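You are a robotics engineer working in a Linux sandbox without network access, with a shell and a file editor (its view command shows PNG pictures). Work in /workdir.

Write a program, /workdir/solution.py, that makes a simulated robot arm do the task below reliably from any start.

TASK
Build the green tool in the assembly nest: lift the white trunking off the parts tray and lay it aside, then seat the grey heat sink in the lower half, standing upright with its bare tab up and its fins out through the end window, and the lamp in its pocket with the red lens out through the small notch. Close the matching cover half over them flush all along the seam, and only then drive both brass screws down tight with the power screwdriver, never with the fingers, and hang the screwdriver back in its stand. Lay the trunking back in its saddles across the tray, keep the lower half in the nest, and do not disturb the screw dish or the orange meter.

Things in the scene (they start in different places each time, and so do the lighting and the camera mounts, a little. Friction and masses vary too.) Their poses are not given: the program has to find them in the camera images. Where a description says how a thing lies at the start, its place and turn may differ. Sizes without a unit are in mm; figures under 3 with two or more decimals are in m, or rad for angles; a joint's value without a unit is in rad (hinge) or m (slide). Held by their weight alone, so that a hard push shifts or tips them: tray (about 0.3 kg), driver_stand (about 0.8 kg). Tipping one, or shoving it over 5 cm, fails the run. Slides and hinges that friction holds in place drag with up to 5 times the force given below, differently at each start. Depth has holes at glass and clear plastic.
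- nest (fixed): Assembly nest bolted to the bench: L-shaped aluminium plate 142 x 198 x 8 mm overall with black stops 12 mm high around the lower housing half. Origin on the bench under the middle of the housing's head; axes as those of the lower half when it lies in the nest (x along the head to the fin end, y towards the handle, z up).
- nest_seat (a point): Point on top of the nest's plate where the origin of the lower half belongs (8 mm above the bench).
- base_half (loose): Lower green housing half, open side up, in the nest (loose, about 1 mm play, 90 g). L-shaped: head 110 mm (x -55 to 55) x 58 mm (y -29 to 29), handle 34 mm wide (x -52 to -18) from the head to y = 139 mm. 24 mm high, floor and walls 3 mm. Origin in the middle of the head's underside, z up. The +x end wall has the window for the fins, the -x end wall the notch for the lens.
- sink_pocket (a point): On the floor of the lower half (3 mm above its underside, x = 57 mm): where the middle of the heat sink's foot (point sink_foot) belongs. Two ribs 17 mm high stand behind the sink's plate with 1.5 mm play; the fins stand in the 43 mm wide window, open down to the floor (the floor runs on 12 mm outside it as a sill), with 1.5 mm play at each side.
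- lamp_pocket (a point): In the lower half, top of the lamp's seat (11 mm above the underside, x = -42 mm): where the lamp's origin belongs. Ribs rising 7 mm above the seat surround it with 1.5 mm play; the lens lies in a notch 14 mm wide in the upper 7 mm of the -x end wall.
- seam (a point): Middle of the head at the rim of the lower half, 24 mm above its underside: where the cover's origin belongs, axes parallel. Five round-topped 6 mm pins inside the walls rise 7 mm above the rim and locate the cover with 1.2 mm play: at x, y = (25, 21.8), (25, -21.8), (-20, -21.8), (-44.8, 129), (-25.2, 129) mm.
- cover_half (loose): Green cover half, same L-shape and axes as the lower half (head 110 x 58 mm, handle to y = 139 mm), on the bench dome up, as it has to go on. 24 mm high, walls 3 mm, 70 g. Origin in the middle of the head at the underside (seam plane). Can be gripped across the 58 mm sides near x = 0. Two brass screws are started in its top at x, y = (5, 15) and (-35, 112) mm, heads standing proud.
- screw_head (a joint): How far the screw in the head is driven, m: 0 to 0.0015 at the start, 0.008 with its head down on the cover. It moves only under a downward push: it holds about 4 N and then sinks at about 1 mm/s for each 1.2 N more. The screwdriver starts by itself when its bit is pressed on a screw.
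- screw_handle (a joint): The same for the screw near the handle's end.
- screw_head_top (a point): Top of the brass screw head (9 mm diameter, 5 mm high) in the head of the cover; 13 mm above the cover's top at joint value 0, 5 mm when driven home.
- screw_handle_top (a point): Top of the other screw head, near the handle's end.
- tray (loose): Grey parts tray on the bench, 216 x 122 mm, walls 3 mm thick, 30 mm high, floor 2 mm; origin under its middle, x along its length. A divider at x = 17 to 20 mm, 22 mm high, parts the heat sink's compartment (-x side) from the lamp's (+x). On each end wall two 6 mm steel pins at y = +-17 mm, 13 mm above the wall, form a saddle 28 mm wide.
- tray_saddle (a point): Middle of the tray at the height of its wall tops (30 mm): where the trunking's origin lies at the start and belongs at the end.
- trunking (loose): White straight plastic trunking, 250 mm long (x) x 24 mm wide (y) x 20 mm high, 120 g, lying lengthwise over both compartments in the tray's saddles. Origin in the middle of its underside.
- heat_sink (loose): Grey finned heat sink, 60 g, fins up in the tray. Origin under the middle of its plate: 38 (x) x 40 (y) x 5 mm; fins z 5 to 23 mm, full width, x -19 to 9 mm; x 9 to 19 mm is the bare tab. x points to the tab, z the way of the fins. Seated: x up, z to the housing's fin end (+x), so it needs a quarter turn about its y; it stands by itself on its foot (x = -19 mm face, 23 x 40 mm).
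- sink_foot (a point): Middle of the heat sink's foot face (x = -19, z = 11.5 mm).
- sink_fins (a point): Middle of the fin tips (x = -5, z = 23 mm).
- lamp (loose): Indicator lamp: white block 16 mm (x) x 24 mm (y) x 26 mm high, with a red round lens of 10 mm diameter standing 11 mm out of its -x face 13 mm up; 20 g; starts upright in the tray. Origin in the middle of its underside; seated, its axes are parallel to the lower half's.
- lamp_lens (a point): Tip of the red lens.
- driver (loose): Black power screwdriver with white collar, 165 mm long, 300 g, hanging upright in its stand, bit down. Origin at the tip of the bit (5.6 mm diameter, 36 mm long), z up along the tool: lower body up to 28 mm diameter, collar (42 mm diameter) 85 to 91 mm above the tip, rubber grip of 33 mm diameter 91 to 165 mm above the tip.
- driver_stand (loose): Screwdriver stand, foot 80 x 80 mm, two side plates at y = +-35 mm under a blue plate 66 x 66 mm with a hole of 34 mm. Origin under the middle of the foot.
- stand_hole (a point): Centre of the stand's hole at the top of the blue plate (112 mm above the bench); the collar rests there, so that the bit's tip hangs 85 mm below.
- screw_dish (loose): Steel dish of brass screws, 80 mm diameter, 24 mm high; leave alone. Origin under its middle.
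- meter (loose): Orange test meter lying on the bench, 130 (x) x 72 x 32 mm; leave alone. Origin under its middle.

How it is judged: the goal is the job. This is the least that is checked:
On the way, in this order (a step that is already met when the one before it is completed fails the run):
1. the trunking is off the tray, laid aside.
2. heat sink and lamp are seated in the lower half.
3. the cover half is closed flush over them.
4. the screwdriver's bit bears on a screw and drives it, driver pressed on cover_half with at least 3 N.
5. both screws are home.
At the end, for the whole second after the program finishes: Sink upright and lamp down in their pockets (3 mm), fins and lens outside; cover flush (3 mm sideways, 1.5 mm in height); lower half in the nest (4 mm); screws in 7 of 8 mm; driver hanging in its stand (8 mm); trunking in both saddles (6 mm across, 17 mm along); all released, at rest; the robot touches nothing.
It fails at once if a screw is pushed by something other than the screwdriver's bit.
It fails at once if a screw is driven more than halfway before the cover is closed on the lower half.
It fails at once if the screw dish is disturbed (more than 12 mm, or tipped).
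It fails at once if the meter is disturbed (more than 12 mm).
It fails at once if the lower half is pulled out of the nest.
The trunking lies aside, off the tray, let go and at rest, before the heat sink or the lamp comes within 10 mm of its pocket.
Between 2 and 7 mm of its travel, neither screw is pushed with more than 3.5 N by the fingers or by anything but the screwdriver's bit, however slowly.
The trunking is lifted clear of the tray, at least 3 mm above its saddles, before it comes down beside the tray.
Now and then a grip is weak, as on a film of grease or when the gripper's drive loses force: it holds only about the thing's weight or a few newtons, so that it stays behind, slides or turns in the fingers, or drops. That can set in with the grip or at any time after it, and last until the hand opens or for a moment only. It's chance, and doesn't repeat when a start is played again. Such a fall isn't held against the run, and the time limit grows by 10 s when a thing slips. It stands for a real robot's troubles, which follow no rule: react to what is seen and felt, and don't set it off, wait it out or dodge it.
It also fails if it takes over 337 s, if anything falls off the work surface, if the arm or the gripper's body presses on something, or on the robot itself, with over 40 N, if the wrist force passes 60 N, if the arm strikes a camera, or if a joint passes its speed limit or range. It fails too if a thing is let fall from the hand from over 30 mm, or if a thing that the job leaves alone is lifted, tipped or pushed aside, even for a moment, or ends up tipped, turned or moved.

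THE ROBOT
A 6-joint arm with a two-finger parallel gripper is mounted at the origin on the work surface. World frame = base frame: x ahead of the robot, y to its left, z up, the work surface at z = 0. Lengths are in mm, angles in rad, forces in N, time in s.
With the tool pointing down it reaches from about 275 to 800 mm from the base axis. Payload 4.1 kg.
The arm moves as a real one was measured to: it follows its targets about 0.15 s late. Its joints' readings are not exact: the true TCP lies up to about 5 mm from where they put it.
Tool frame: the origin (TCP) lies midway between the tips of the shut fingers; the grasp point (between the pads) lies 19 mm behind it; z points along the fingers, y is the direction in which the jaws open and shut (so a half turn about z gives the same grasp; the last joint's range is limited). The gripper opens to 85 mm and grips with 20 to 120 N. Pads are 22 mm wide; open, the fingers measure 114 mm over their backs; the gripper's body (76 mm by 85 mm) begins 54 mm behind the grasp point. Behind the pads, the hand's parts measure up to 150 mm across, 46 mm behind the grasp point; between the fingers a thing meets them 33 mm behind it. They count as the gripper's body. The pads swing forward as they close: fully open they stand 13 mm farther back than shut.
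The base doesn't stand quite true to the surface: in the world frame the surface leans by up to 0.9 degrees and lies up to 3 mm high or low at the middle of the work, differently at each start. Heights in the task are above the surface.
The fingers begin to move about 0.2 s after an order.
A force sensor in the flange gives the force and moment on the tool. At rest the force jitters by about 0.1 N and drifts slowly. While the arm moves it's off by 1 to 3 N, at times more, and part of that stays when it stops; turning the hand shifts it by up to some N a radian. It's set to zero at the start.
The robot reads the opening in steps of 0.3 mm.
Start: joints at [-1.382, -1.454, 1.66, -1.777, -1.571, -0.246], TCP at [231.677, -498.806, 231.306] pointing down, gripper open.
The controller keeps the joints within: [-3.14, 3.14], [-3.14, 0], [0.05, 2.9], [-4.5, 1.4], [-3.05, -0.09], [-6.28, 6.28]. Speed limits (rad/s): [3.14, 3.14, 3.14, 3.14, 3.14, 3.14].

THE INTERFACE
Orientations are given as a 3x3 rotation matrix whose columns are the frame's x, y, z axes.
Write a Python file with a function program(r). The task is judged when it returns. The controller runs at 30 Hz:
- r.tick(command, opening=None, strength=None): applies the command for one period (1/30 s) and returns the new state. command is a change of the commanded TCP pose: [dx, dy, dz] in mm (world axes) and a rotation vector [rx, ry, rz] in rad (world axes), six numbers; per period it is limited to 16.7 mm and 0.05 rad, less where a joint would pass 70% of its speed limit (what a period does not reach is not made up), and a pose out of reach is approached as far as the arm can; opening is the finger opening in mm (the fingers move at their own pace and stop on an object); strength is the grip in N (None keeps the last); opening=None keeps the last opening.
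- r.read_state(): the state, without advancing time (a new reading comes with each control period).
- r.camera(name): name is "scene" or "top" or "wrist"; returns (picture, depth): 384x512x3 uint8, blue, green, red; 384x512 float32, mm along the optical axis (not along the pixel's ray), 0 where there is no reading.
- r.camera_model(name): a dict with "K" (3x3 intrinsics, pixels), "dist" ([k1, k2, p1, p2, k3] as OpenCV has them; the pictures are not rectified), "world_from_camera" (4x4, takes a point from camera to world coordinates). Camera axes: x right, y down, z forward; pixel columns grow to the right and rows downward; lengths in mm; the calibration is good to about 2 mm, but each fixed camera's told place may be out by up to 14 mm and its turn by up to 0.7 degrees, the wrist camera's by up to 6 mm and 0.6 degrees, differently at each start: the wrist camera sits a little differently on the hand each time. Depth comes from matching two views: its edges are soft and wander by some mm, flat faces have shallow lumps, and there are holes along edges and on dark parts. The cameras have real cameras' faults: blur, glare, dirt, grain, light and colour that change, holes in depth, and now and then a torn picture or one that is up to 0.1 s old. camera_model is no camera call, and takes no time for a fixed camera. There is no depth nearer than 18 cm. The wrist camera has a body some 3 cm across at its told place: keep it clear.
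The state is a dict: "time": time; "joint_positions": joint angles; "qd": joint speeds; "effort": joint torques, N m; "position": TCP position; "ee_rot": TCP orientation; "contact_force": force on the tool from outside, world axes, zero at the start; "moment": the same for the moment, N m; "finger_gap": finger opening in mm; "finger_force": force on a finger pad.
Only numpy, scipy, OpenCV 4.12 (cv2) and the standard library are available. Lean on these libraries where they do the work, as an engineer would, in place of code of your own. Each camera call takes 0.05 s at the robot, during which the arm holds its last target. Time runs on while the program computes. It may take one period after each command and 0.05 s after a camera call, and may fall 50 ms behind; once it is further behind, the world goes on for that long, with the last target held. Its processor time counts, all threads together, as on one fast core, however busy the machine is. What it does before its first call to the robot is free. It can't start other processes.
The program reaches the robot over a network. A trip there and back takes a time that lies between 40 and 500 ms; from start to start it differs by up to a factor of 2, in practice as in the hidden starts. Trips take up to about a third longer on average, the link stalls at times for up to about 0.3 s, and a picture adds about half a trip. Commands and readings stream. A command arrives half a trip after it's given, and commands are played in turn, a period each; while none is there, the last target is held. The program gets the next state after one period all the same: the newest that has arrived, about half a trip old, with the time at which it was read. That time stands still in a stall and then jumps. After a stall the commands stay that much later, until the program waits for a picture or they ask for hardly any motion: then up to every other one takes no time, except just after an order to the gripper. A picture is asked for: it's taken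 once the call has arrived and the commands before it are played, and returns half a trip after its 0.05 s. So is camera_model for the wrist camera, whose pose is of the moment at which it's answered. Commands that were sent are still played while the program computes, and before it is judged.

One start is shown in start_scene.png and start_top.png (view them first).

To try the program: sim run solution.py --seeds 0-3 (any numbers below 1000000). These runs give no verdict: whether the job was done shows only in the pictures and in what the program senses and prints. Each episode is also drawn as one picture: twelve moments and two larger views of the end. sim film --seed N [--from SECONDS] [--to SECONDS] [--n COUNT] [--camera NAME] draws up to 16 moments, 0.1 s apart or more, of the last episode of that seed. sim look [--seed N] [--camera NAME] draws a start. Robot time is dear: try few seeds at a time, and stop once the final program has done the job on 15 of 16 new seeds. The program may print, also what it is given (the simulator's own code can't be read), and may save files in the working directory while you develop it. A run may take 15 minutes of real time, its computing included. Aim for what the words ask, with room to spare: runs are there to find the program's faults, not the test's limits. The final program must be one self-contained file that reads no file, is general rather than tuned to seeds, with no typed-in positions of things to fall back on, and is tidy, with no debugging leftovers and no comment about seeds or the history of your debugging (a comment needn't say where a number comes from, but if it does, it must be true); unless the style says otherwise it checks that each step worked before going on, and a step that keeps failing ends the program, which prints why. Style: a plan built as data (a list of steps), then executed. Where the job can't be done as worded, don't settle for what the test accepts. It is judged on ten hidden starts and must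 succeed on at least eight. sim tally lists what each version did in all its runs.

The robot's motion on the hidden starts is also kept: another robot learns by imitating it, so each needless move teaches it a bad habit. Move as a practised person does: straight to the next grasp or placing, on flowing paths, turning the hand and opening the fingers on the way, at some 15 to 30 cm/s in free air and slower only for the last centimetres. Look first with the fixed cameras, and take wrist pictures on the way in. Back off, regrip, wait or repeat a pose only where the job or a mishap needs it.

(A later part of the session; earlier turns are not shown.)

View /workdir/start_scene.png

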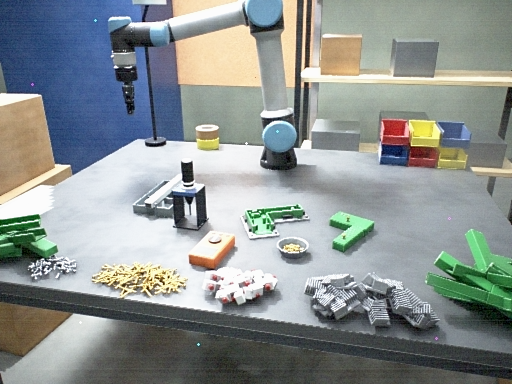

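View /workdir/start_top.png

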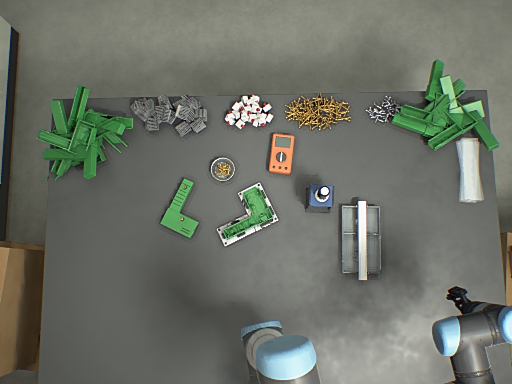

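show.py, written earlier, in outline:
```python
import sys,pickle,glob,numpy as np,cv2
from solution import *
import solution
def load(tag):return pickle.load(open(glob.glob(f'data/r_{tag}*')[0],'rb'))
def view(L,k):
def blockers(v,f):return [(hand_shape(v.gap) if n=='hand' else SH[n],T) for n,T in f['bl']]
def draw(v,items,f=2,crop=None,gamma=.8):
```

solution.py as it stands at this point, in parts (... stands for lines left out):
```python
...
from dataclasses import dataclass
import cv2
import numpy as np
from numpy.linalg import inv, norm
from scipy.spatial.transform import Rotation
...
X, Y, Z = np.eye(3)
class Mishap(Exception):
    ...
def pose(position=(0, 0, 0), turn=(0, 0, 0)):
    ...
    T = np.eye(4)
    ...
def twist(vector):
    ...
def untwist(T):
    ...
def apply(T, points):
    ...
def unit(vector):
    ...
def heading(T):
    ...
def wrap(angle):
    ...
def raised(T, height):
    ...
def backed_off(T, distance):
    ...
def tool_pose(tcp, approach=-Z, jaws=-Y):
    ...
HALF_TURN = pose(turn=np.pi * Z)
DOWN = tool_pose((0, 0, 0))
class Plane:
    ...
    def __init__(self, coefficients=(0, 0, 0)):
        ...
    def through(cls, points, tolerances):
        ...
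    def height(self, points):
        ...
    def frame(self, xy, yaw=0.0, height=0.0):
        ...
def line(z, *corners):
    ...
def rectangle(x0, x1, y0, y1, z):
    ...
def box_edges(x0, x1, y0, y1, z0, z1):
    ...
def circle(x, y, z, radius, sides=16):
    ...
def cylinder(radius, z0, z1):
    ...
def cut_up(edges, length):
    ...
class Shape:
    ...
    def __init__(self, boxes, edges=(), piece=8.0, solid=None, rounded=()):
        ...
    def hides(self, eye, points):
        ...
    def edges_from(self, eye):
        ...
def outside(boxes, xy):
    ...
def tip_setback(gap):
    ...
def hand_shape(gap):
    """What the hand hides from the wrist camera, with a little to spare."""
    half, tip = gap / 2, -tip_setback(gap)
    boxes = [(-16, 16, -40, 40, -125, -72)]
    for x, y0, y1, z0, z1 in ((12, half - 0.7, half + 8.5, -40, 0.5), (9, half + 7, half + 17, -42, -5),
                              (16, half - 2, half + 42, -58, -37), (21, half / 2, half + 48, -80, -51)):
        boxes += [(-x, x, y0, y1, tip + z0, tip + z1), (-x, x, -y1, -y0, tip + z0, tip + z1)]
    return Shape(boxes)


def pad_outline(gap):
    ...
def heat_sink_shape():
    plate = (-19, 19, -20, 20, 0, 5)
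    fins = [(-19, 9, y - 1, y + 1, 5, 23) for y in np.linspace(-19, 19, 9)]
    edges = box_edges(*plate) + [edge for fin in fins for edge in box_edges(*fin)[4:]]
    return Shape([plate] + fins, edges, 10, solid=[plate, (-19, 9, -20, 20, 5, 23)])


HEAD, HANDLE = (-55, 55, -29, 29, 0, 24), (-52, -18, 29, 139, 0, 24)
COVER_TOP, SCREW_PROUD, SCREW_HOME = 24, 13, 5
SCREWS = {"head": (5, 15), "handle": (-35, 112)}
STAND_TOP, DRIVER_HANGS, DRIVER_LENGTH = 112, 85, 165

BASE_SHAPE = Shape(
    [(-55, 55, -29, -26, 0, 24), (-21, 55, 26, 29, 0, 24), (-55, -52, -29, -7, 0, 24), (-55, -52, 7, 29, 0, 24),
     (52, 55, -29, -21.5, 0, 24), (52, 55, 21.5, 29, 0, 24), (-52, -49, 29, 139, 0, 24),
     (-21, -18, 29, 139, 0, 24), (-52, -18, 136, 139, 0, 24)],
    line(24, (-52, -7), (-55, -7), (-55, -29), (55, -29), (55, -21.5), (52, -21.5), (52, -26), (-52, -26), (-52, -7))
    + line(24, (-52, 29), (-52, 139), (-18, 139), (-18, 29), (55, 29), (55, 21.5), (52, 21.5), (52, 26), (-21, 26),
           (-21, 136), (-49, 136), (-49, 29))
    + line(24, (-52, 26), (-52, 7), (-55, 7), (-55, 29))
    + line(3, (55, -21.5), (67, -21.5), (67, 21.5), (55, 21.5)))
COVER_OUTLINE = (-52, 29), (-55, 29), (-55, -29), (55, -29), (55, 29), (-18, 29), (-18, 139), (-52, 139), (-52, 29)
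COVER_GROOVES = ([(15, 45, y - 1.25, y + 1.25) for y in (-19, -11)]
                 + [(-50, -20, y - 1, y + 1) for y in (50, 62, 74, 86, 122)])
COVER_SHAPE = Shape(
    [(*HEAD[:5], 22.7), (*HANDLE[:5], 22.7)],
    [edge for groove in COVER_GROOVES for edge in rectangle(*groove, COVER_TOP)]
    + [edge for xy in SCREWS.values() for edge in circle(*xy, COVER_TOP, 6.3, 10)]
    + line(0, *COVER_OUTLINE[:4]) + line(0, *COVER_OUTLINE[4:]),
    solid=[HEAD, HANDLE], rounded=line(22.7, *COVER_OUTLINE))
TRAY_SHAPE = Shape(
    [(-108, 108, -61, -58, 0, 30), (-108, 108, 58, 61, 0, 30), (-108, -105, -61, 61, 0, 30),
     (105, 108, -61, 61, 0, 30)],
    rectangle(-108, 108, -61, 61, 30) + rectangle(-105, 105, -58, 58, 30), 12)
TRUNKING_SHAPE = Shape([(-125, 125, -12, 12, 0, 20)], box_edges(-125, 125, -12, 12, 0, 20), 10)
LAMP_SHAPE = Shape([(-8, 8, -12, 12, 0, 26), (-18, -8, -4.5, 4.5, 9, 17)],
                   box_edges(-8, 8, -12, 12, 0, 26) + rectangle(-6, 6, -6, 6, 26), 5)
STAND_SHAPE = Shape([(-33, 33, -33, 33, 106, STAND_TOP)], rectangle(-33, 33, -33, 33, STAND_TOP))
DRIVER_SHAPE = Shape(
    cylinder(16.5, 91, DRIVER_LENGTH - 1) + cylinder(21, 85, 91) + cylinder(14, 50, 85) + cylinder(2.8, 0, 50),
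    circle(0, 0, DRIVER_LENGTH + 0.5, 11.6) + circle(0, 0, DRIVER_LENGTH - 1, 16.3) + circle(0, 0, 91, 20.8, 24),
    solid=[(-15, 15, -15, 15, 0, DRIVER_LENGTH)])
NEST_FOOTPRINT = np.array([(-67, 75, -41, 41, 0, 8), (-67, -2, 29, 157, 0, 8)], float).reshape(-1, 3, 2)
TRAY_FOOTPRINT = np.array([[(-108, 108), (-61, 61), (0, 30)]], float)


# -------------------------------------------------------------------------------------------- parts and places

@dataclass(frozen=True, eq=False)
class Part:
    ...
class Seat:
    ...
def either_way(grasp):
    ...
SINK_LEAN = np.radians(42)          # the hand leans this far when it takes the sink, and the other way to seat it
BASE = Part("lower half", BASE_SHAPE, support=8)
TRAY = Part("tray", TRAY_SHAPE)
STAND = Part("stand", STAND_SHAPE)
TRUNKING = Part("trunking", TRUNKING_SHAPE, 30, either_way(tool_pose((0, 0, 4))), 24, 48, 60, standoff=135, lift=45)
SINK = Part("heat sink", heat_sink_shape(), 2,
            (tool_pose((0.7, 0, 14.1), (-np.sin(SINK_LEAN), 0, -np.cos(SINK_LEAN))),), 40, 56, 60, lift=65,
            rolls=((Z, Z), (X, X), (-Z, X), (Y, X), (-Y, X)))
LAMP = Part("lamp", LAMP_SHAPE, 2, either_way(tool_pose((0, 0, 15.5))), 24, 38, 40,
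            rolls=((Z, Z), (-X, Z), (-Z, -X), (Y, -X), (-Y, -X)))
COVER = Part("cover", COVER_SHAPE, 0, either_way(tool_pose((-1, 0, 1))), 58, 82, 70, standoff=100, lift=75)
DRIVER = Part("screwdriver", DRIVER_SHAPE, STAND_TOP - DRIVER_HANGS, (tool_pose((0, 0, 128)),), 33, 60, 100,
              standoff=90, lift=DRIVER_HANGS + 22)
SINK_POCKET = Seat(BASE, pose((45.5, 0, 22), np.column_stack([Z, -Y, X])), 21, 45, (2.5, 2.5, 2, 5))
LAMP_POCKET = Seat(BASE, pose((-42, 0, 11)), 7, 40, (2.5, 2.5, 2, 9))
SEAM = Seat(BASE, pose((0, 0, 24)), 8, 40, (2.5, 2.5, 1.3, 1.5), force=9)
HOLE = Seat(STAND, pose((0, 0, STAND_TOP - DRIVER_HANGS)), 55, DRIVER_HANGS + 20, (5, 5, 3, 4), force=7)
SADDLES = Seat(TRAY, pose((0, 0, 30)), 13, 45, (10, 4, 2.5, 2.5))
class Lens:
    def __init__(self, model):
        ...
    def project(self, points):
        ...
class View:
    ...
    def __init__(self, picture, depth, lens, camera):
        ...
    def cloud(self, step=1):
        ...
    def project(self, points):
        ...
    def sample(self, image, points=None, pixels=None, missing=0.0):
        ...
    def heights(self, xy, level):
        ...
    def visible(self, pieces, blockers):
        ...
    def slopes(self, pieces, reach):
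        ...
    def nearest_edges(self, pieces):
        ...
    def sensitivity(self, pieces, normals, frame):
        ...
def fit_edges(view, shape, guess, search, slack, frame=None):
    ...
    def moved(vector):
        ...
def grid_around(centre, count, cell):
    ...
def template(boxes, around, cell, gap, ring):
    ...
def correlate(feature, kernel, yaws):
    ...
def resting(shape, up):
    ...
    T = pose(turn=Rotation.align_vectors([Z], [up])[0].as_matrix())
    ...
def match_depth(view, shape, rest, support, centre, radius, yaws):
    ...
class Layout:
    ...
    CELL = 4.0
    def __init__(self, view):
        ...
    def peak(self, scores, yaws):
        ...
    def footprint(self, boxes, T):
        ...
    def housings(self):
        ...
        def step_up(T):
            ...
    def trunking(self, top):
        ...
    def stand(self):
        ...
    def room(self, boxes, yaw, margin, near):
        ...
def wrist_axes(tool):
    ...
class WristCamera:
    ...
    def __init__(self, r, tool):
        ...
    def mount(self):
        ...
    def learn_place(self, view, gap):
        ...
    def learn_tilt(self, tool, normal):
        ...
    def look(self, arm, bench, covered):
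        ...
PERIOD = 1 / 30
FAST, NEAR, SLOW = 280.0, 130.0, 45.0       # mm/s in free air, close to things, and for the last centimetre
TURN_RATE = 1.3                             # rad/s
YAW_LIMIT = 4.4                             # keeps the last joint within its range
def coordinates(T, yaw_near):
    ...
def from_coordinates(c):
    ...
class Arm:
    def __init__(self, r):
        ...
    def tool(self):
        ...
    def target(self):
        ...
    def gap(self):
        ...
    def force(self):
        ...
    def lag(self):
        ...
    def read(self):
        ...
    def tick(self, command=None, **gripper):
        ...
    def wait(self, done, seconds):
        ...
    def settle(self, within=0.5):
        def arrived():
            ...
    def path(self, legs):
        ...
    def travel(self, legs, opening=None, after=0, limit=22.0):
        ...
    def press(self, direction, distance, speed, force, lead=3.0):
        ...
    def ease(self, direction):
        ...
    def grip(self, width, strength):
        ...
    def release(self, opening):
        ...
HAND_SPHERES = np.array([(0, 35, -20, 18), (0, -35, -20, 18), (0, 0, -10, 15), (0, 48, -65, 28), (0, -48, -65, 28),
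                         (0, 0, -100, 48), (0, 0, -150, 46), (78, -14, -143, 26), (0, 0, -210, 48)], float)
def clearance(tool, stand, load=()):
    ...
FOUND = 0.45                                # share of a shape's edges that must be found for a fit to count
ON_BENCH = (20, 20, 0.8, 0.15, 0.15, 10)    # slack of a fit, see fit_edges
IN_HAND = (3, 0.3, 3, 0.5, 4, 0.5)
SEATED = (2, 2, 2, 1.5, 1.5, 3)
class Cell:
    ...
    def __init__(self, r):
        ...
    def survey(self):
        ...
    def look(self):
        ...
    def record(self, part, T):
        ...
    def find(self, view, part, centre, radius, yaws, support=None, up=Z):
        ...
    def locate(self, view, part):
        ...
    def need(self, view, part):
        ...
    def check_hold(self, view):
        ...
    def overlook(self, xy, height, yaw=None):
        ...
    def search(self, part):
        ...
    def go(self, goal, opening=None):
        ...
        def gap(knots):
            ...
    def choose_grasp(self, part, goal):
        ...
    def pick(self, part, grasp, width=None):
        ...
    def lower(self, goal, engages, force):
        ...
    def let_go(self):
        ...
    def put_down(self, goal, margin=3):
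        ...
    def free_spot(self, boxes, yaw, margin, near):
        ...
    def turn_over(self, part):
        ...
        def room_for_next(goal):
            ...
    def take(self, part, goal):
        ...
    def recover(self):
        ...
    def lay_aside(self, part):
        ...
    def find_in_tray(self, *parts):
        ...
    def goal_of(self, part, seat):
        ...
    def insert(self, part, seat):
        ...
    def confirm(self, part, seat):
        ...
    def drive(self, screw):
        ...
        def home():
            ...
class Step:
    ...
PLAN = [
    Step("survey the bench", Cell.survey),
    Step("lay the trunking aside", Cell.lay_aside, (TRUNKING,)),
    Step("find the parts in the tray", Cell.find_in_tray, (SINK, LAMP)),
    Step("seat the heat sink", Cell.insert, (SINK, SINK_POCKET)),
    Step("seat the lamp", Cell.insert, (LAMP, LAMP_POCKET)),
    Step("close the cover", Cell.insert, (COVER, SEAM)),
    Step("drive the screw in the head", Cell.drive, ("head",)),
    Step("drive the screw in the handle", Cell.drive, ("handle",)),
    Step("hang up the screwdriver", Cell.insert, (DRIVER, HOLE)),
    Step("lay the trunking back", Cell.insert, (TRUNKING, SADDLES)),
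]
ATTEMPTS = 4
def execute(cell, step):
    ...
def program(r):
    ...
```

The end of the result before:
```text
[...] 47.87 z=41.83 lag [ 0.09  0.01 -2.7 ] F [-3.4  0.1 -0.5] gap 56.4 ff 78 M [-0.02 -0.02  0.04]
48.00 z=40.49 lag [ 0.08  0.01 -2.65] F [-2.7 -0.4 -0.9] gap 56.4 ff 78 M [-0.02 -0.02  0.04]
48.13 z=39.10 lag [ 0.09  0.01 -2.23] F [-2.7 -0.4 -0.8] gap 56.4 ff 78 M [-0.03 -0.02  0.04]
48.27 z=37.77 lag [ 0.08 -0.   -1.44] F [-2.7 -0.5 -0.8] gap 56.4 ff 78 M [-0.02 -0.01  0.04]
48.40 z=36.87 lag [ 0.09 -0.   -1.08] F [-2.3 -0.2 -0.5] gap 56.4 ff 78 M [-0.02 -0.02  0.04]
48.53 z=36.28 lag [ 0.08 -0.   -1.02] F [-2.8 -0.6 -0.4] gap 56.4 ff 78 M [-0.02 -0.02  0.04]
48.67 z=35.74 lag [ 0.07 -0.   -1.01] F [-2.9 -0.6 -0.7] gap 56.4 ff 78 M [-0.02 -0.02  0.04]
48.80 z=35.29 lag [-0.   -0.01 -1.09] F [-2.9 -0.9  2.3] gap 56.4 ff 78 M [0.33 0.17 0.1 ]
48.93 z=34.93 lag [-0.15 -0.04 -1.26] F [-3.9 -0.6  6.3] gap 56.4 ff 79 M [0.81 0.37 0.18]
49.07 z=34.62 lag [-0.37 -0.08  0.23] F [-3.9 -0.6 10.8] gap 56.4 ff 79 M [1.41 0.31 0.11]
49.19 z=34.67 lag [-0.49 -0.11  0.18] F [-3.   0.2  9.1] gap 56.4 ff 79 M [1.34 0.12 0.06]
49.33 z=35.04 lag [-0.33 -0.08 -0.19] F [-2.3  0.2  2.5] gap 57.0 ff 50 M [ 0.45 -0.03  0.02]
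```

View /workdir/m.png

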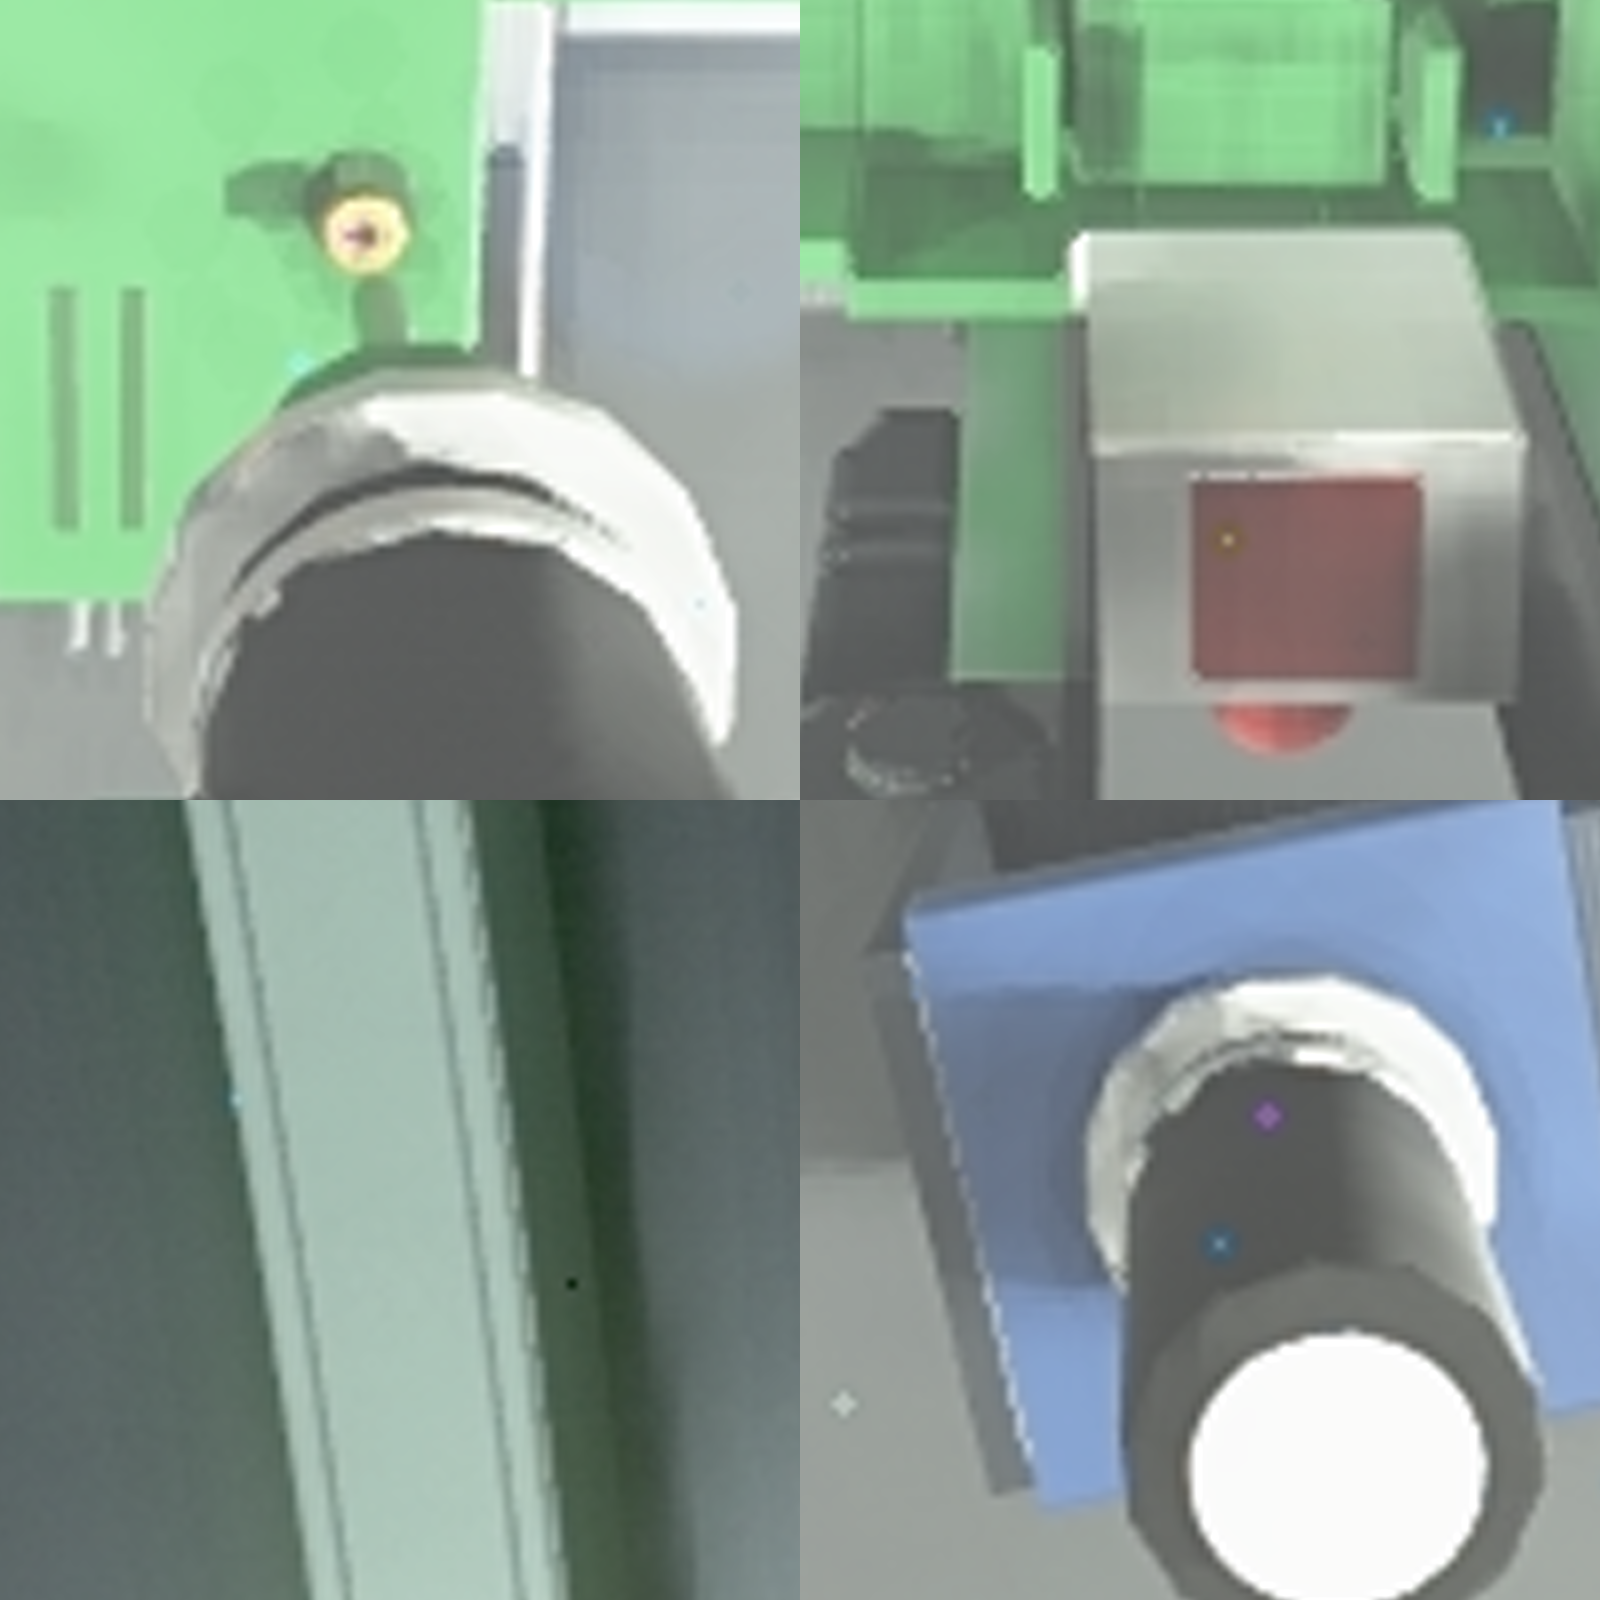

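```bash
cd /workdir; python3 - <<'E'
s=open('solution.py').read()
def rep(a,b,n=1):
    global s
    assert s.count(a)>=1,a
    s=s.replace(a,b)
rep('''((12, half - 0.7, half + 8.5, -40, 0.5), (9, half + 7, half + 17, -42, -5),
                              (16, half - 2, half + 42, -58, -37), (21, half / 2, half + 48, -80, -51)):''',
'''((11.5, half + 0.4, half + 8.5, -40, 0), (9, half + 7, half + 17, -42, -5),
                              (15, half + 1, half + 42, -58, -39), (20, half / 2 + 5, half + 48, -80, -54)):''')
rep('''TRUNKING_SHAPE = Shape([(-125, 125, -12, 12, 0, 20)], box_edges(-125, 125, -12, 12, 0, 20), 10)''',
'''TRUNKING_SHAPE = Shape([(-125, 125, -11.9, 11.9, 0, 19.3)], rectangle(-125, 125, -11.9, 11.9, 0.5), 8,
                       solid=[(-125, 125, -12, 12, 0, 20)], rounded=rectangle(-125, 125, -11.9, 11.9, 19.3))''')
rep('''LAMP_SHAPE = Shape([(-8, 8, -12, 12, 0, 26), (-18, -8, -4.5, 4.5, 9, 17)],
                   box_edges(-8, 8, -12, 12, 0, 26) + rectangle(-6, 6, -6, 6, 26), 5)''',
'''LAMP_SHAPE = Shape([(-7.8, 7.8, -11.8, 11.8, 0.2, 25.8), (-18, -8, -4.5, 4.5, 9, 17)],
                   box_edges(-7.8, 7.8, -11.8, 11.8, 0.2, 25.8) + rectangle(-6, 6, -6, 6, 26.2), 5,
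                   solid=[(-8, 8, -12, 12, 0, 26), (-18, -8, -4.5, 4.5, 9, 17)])''')
i=s.index('DRIVER_SHAPE = Shape(');j=s.index('NEST_FOOTPRINT =')
s=s[:i]+'''DRIVER_SHAPE = Shape(
    cylinder(16.5, 91, 164) + cylinder(21, 85.3, 91) + cylinder(14, 60, 85) + cylinder(2.8, 0.5, 60),
    circle(0, 0, 165.5, 11.6) + circle(0, 0, 164, 16.3) + circle(0, 0, 85.3, 20.7, 24) + circle(0, 0, 0.5, 2.6, 8)
    + [((0, y, 4), (0, y, 20)) for y in (-2.8, 2.8)],
    solid=[(-15, 15, -15, 15, 0, DRIVER_LENGTH)])
'''+s[j:]
open('solution.py','w').write(s)
E
cat > v9.py <<'E'
from show import *
A=load('17528');B=load('17419');ims=[]
for L,k,n,fr in [(A,13,'screwdriver',0),(B,13,'screwdriver',0),(A,14,'screwdriver',1),(A,8,'lamp',1),(B,8,'lamp',1),(A,7,'lamp',0),(B,7,'lamp',0),(A,3,'lamp',0),(A,3,'heat sink',0),(B,3,'heat sink',0),(A,2,'trunking',0),(B,2,'trunking',0),(A,3,'trunking',0),(B,3,'trunking',0)]:
    v=view(L,k);f=[f for f in L['fits'] if f['k']==k and f['name']==n][0];v.blockers=blockers(v,f)
    if fr:T,q=fit_edges(v,SH[n],f['guess'],f['search'],IN_HAND,v.tool);print(k,n,round(q,2),untwist(inv(v.tool)@T@inv(f['guess'])@v.tool))
    else:
        g=f['T'];lv={'screwdriver':27,'lamp':2,'heat sink':2,'trunking':30 if k==2 else 0}[n];g=v.bench.frame(g[:2,3],heading(g),lv)
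        g,q0=fit_edges(v,SH[n],g,{0:6,1:6,5:1},(5,5,.01,.01,.01,2));T,q=fit_edges(v,SH[n],g,{0:1,1:1,2:1},(5,5,10,.01,.01,2));print(k,n,round(q0,2),round(q,2),untwist(inv(g)@T));T=g
    if k in(14,8,13,2):ims.append(draw(v,[(SH[n],T,v.blockers)],3,(190,140,390,384)))
cv2.imwrite('m.png',tile(ims[:6],3))
E
python3 v9.py
```

View /workdir/m.png

```text
13 screwdriver 0.85 0.87 [-0.54 -0.04 -1.32  0.   -0.    0.  ]
13 screwdriver 0.75 0.8 [-1.4  -0.04 -3.67 -0.   -0.    0.  ]
14 screwdriver 0.77 [-1.01  0.1   1.69  0.21  0.69  0.01]
8 lamp 0.9 [-0.39 -0.01 -0.31  0.27  1.03 -0.74]
8 lamp 0.88 [ 0.07  0.2  -0.54 -0.11  0.75  0.36]
7 lamp 0.83 0.83 [ 0.11  0.03  0.26 -0.    0.    0.01]
7 lamp 0.91 0.91 [-0.37 -0.04 -0.89  0.    0.   -0.  ]
3 lamp 0.88 0.99 [-0.06  0.34  4.05 -0.    0.   -0.06]
3 heat sink 0.81 0.83 [-0.06  0.42 -0.91  0.   -0.   -0.07]
3 heat sink 0.85 0.85 [ 0.06  0.59 -1.24  0.    0.   -0.03]
2 trunking 0.94 0.96 [-0.05 -0.05 -0.67 -0.    0.   -0.  ]
2 trunking 0.55 0.92 [-12.29  -2.46 -16.66  -0.     0.    -0.01]
3 trunking 0.54 0.99 [ 0.01 -4.44 -8.73 -0.   -0.    0.19]
3 trunking 0.48 0.76 [ 0.01  3.87 -8.78  0.   -0.   -0.09]
```

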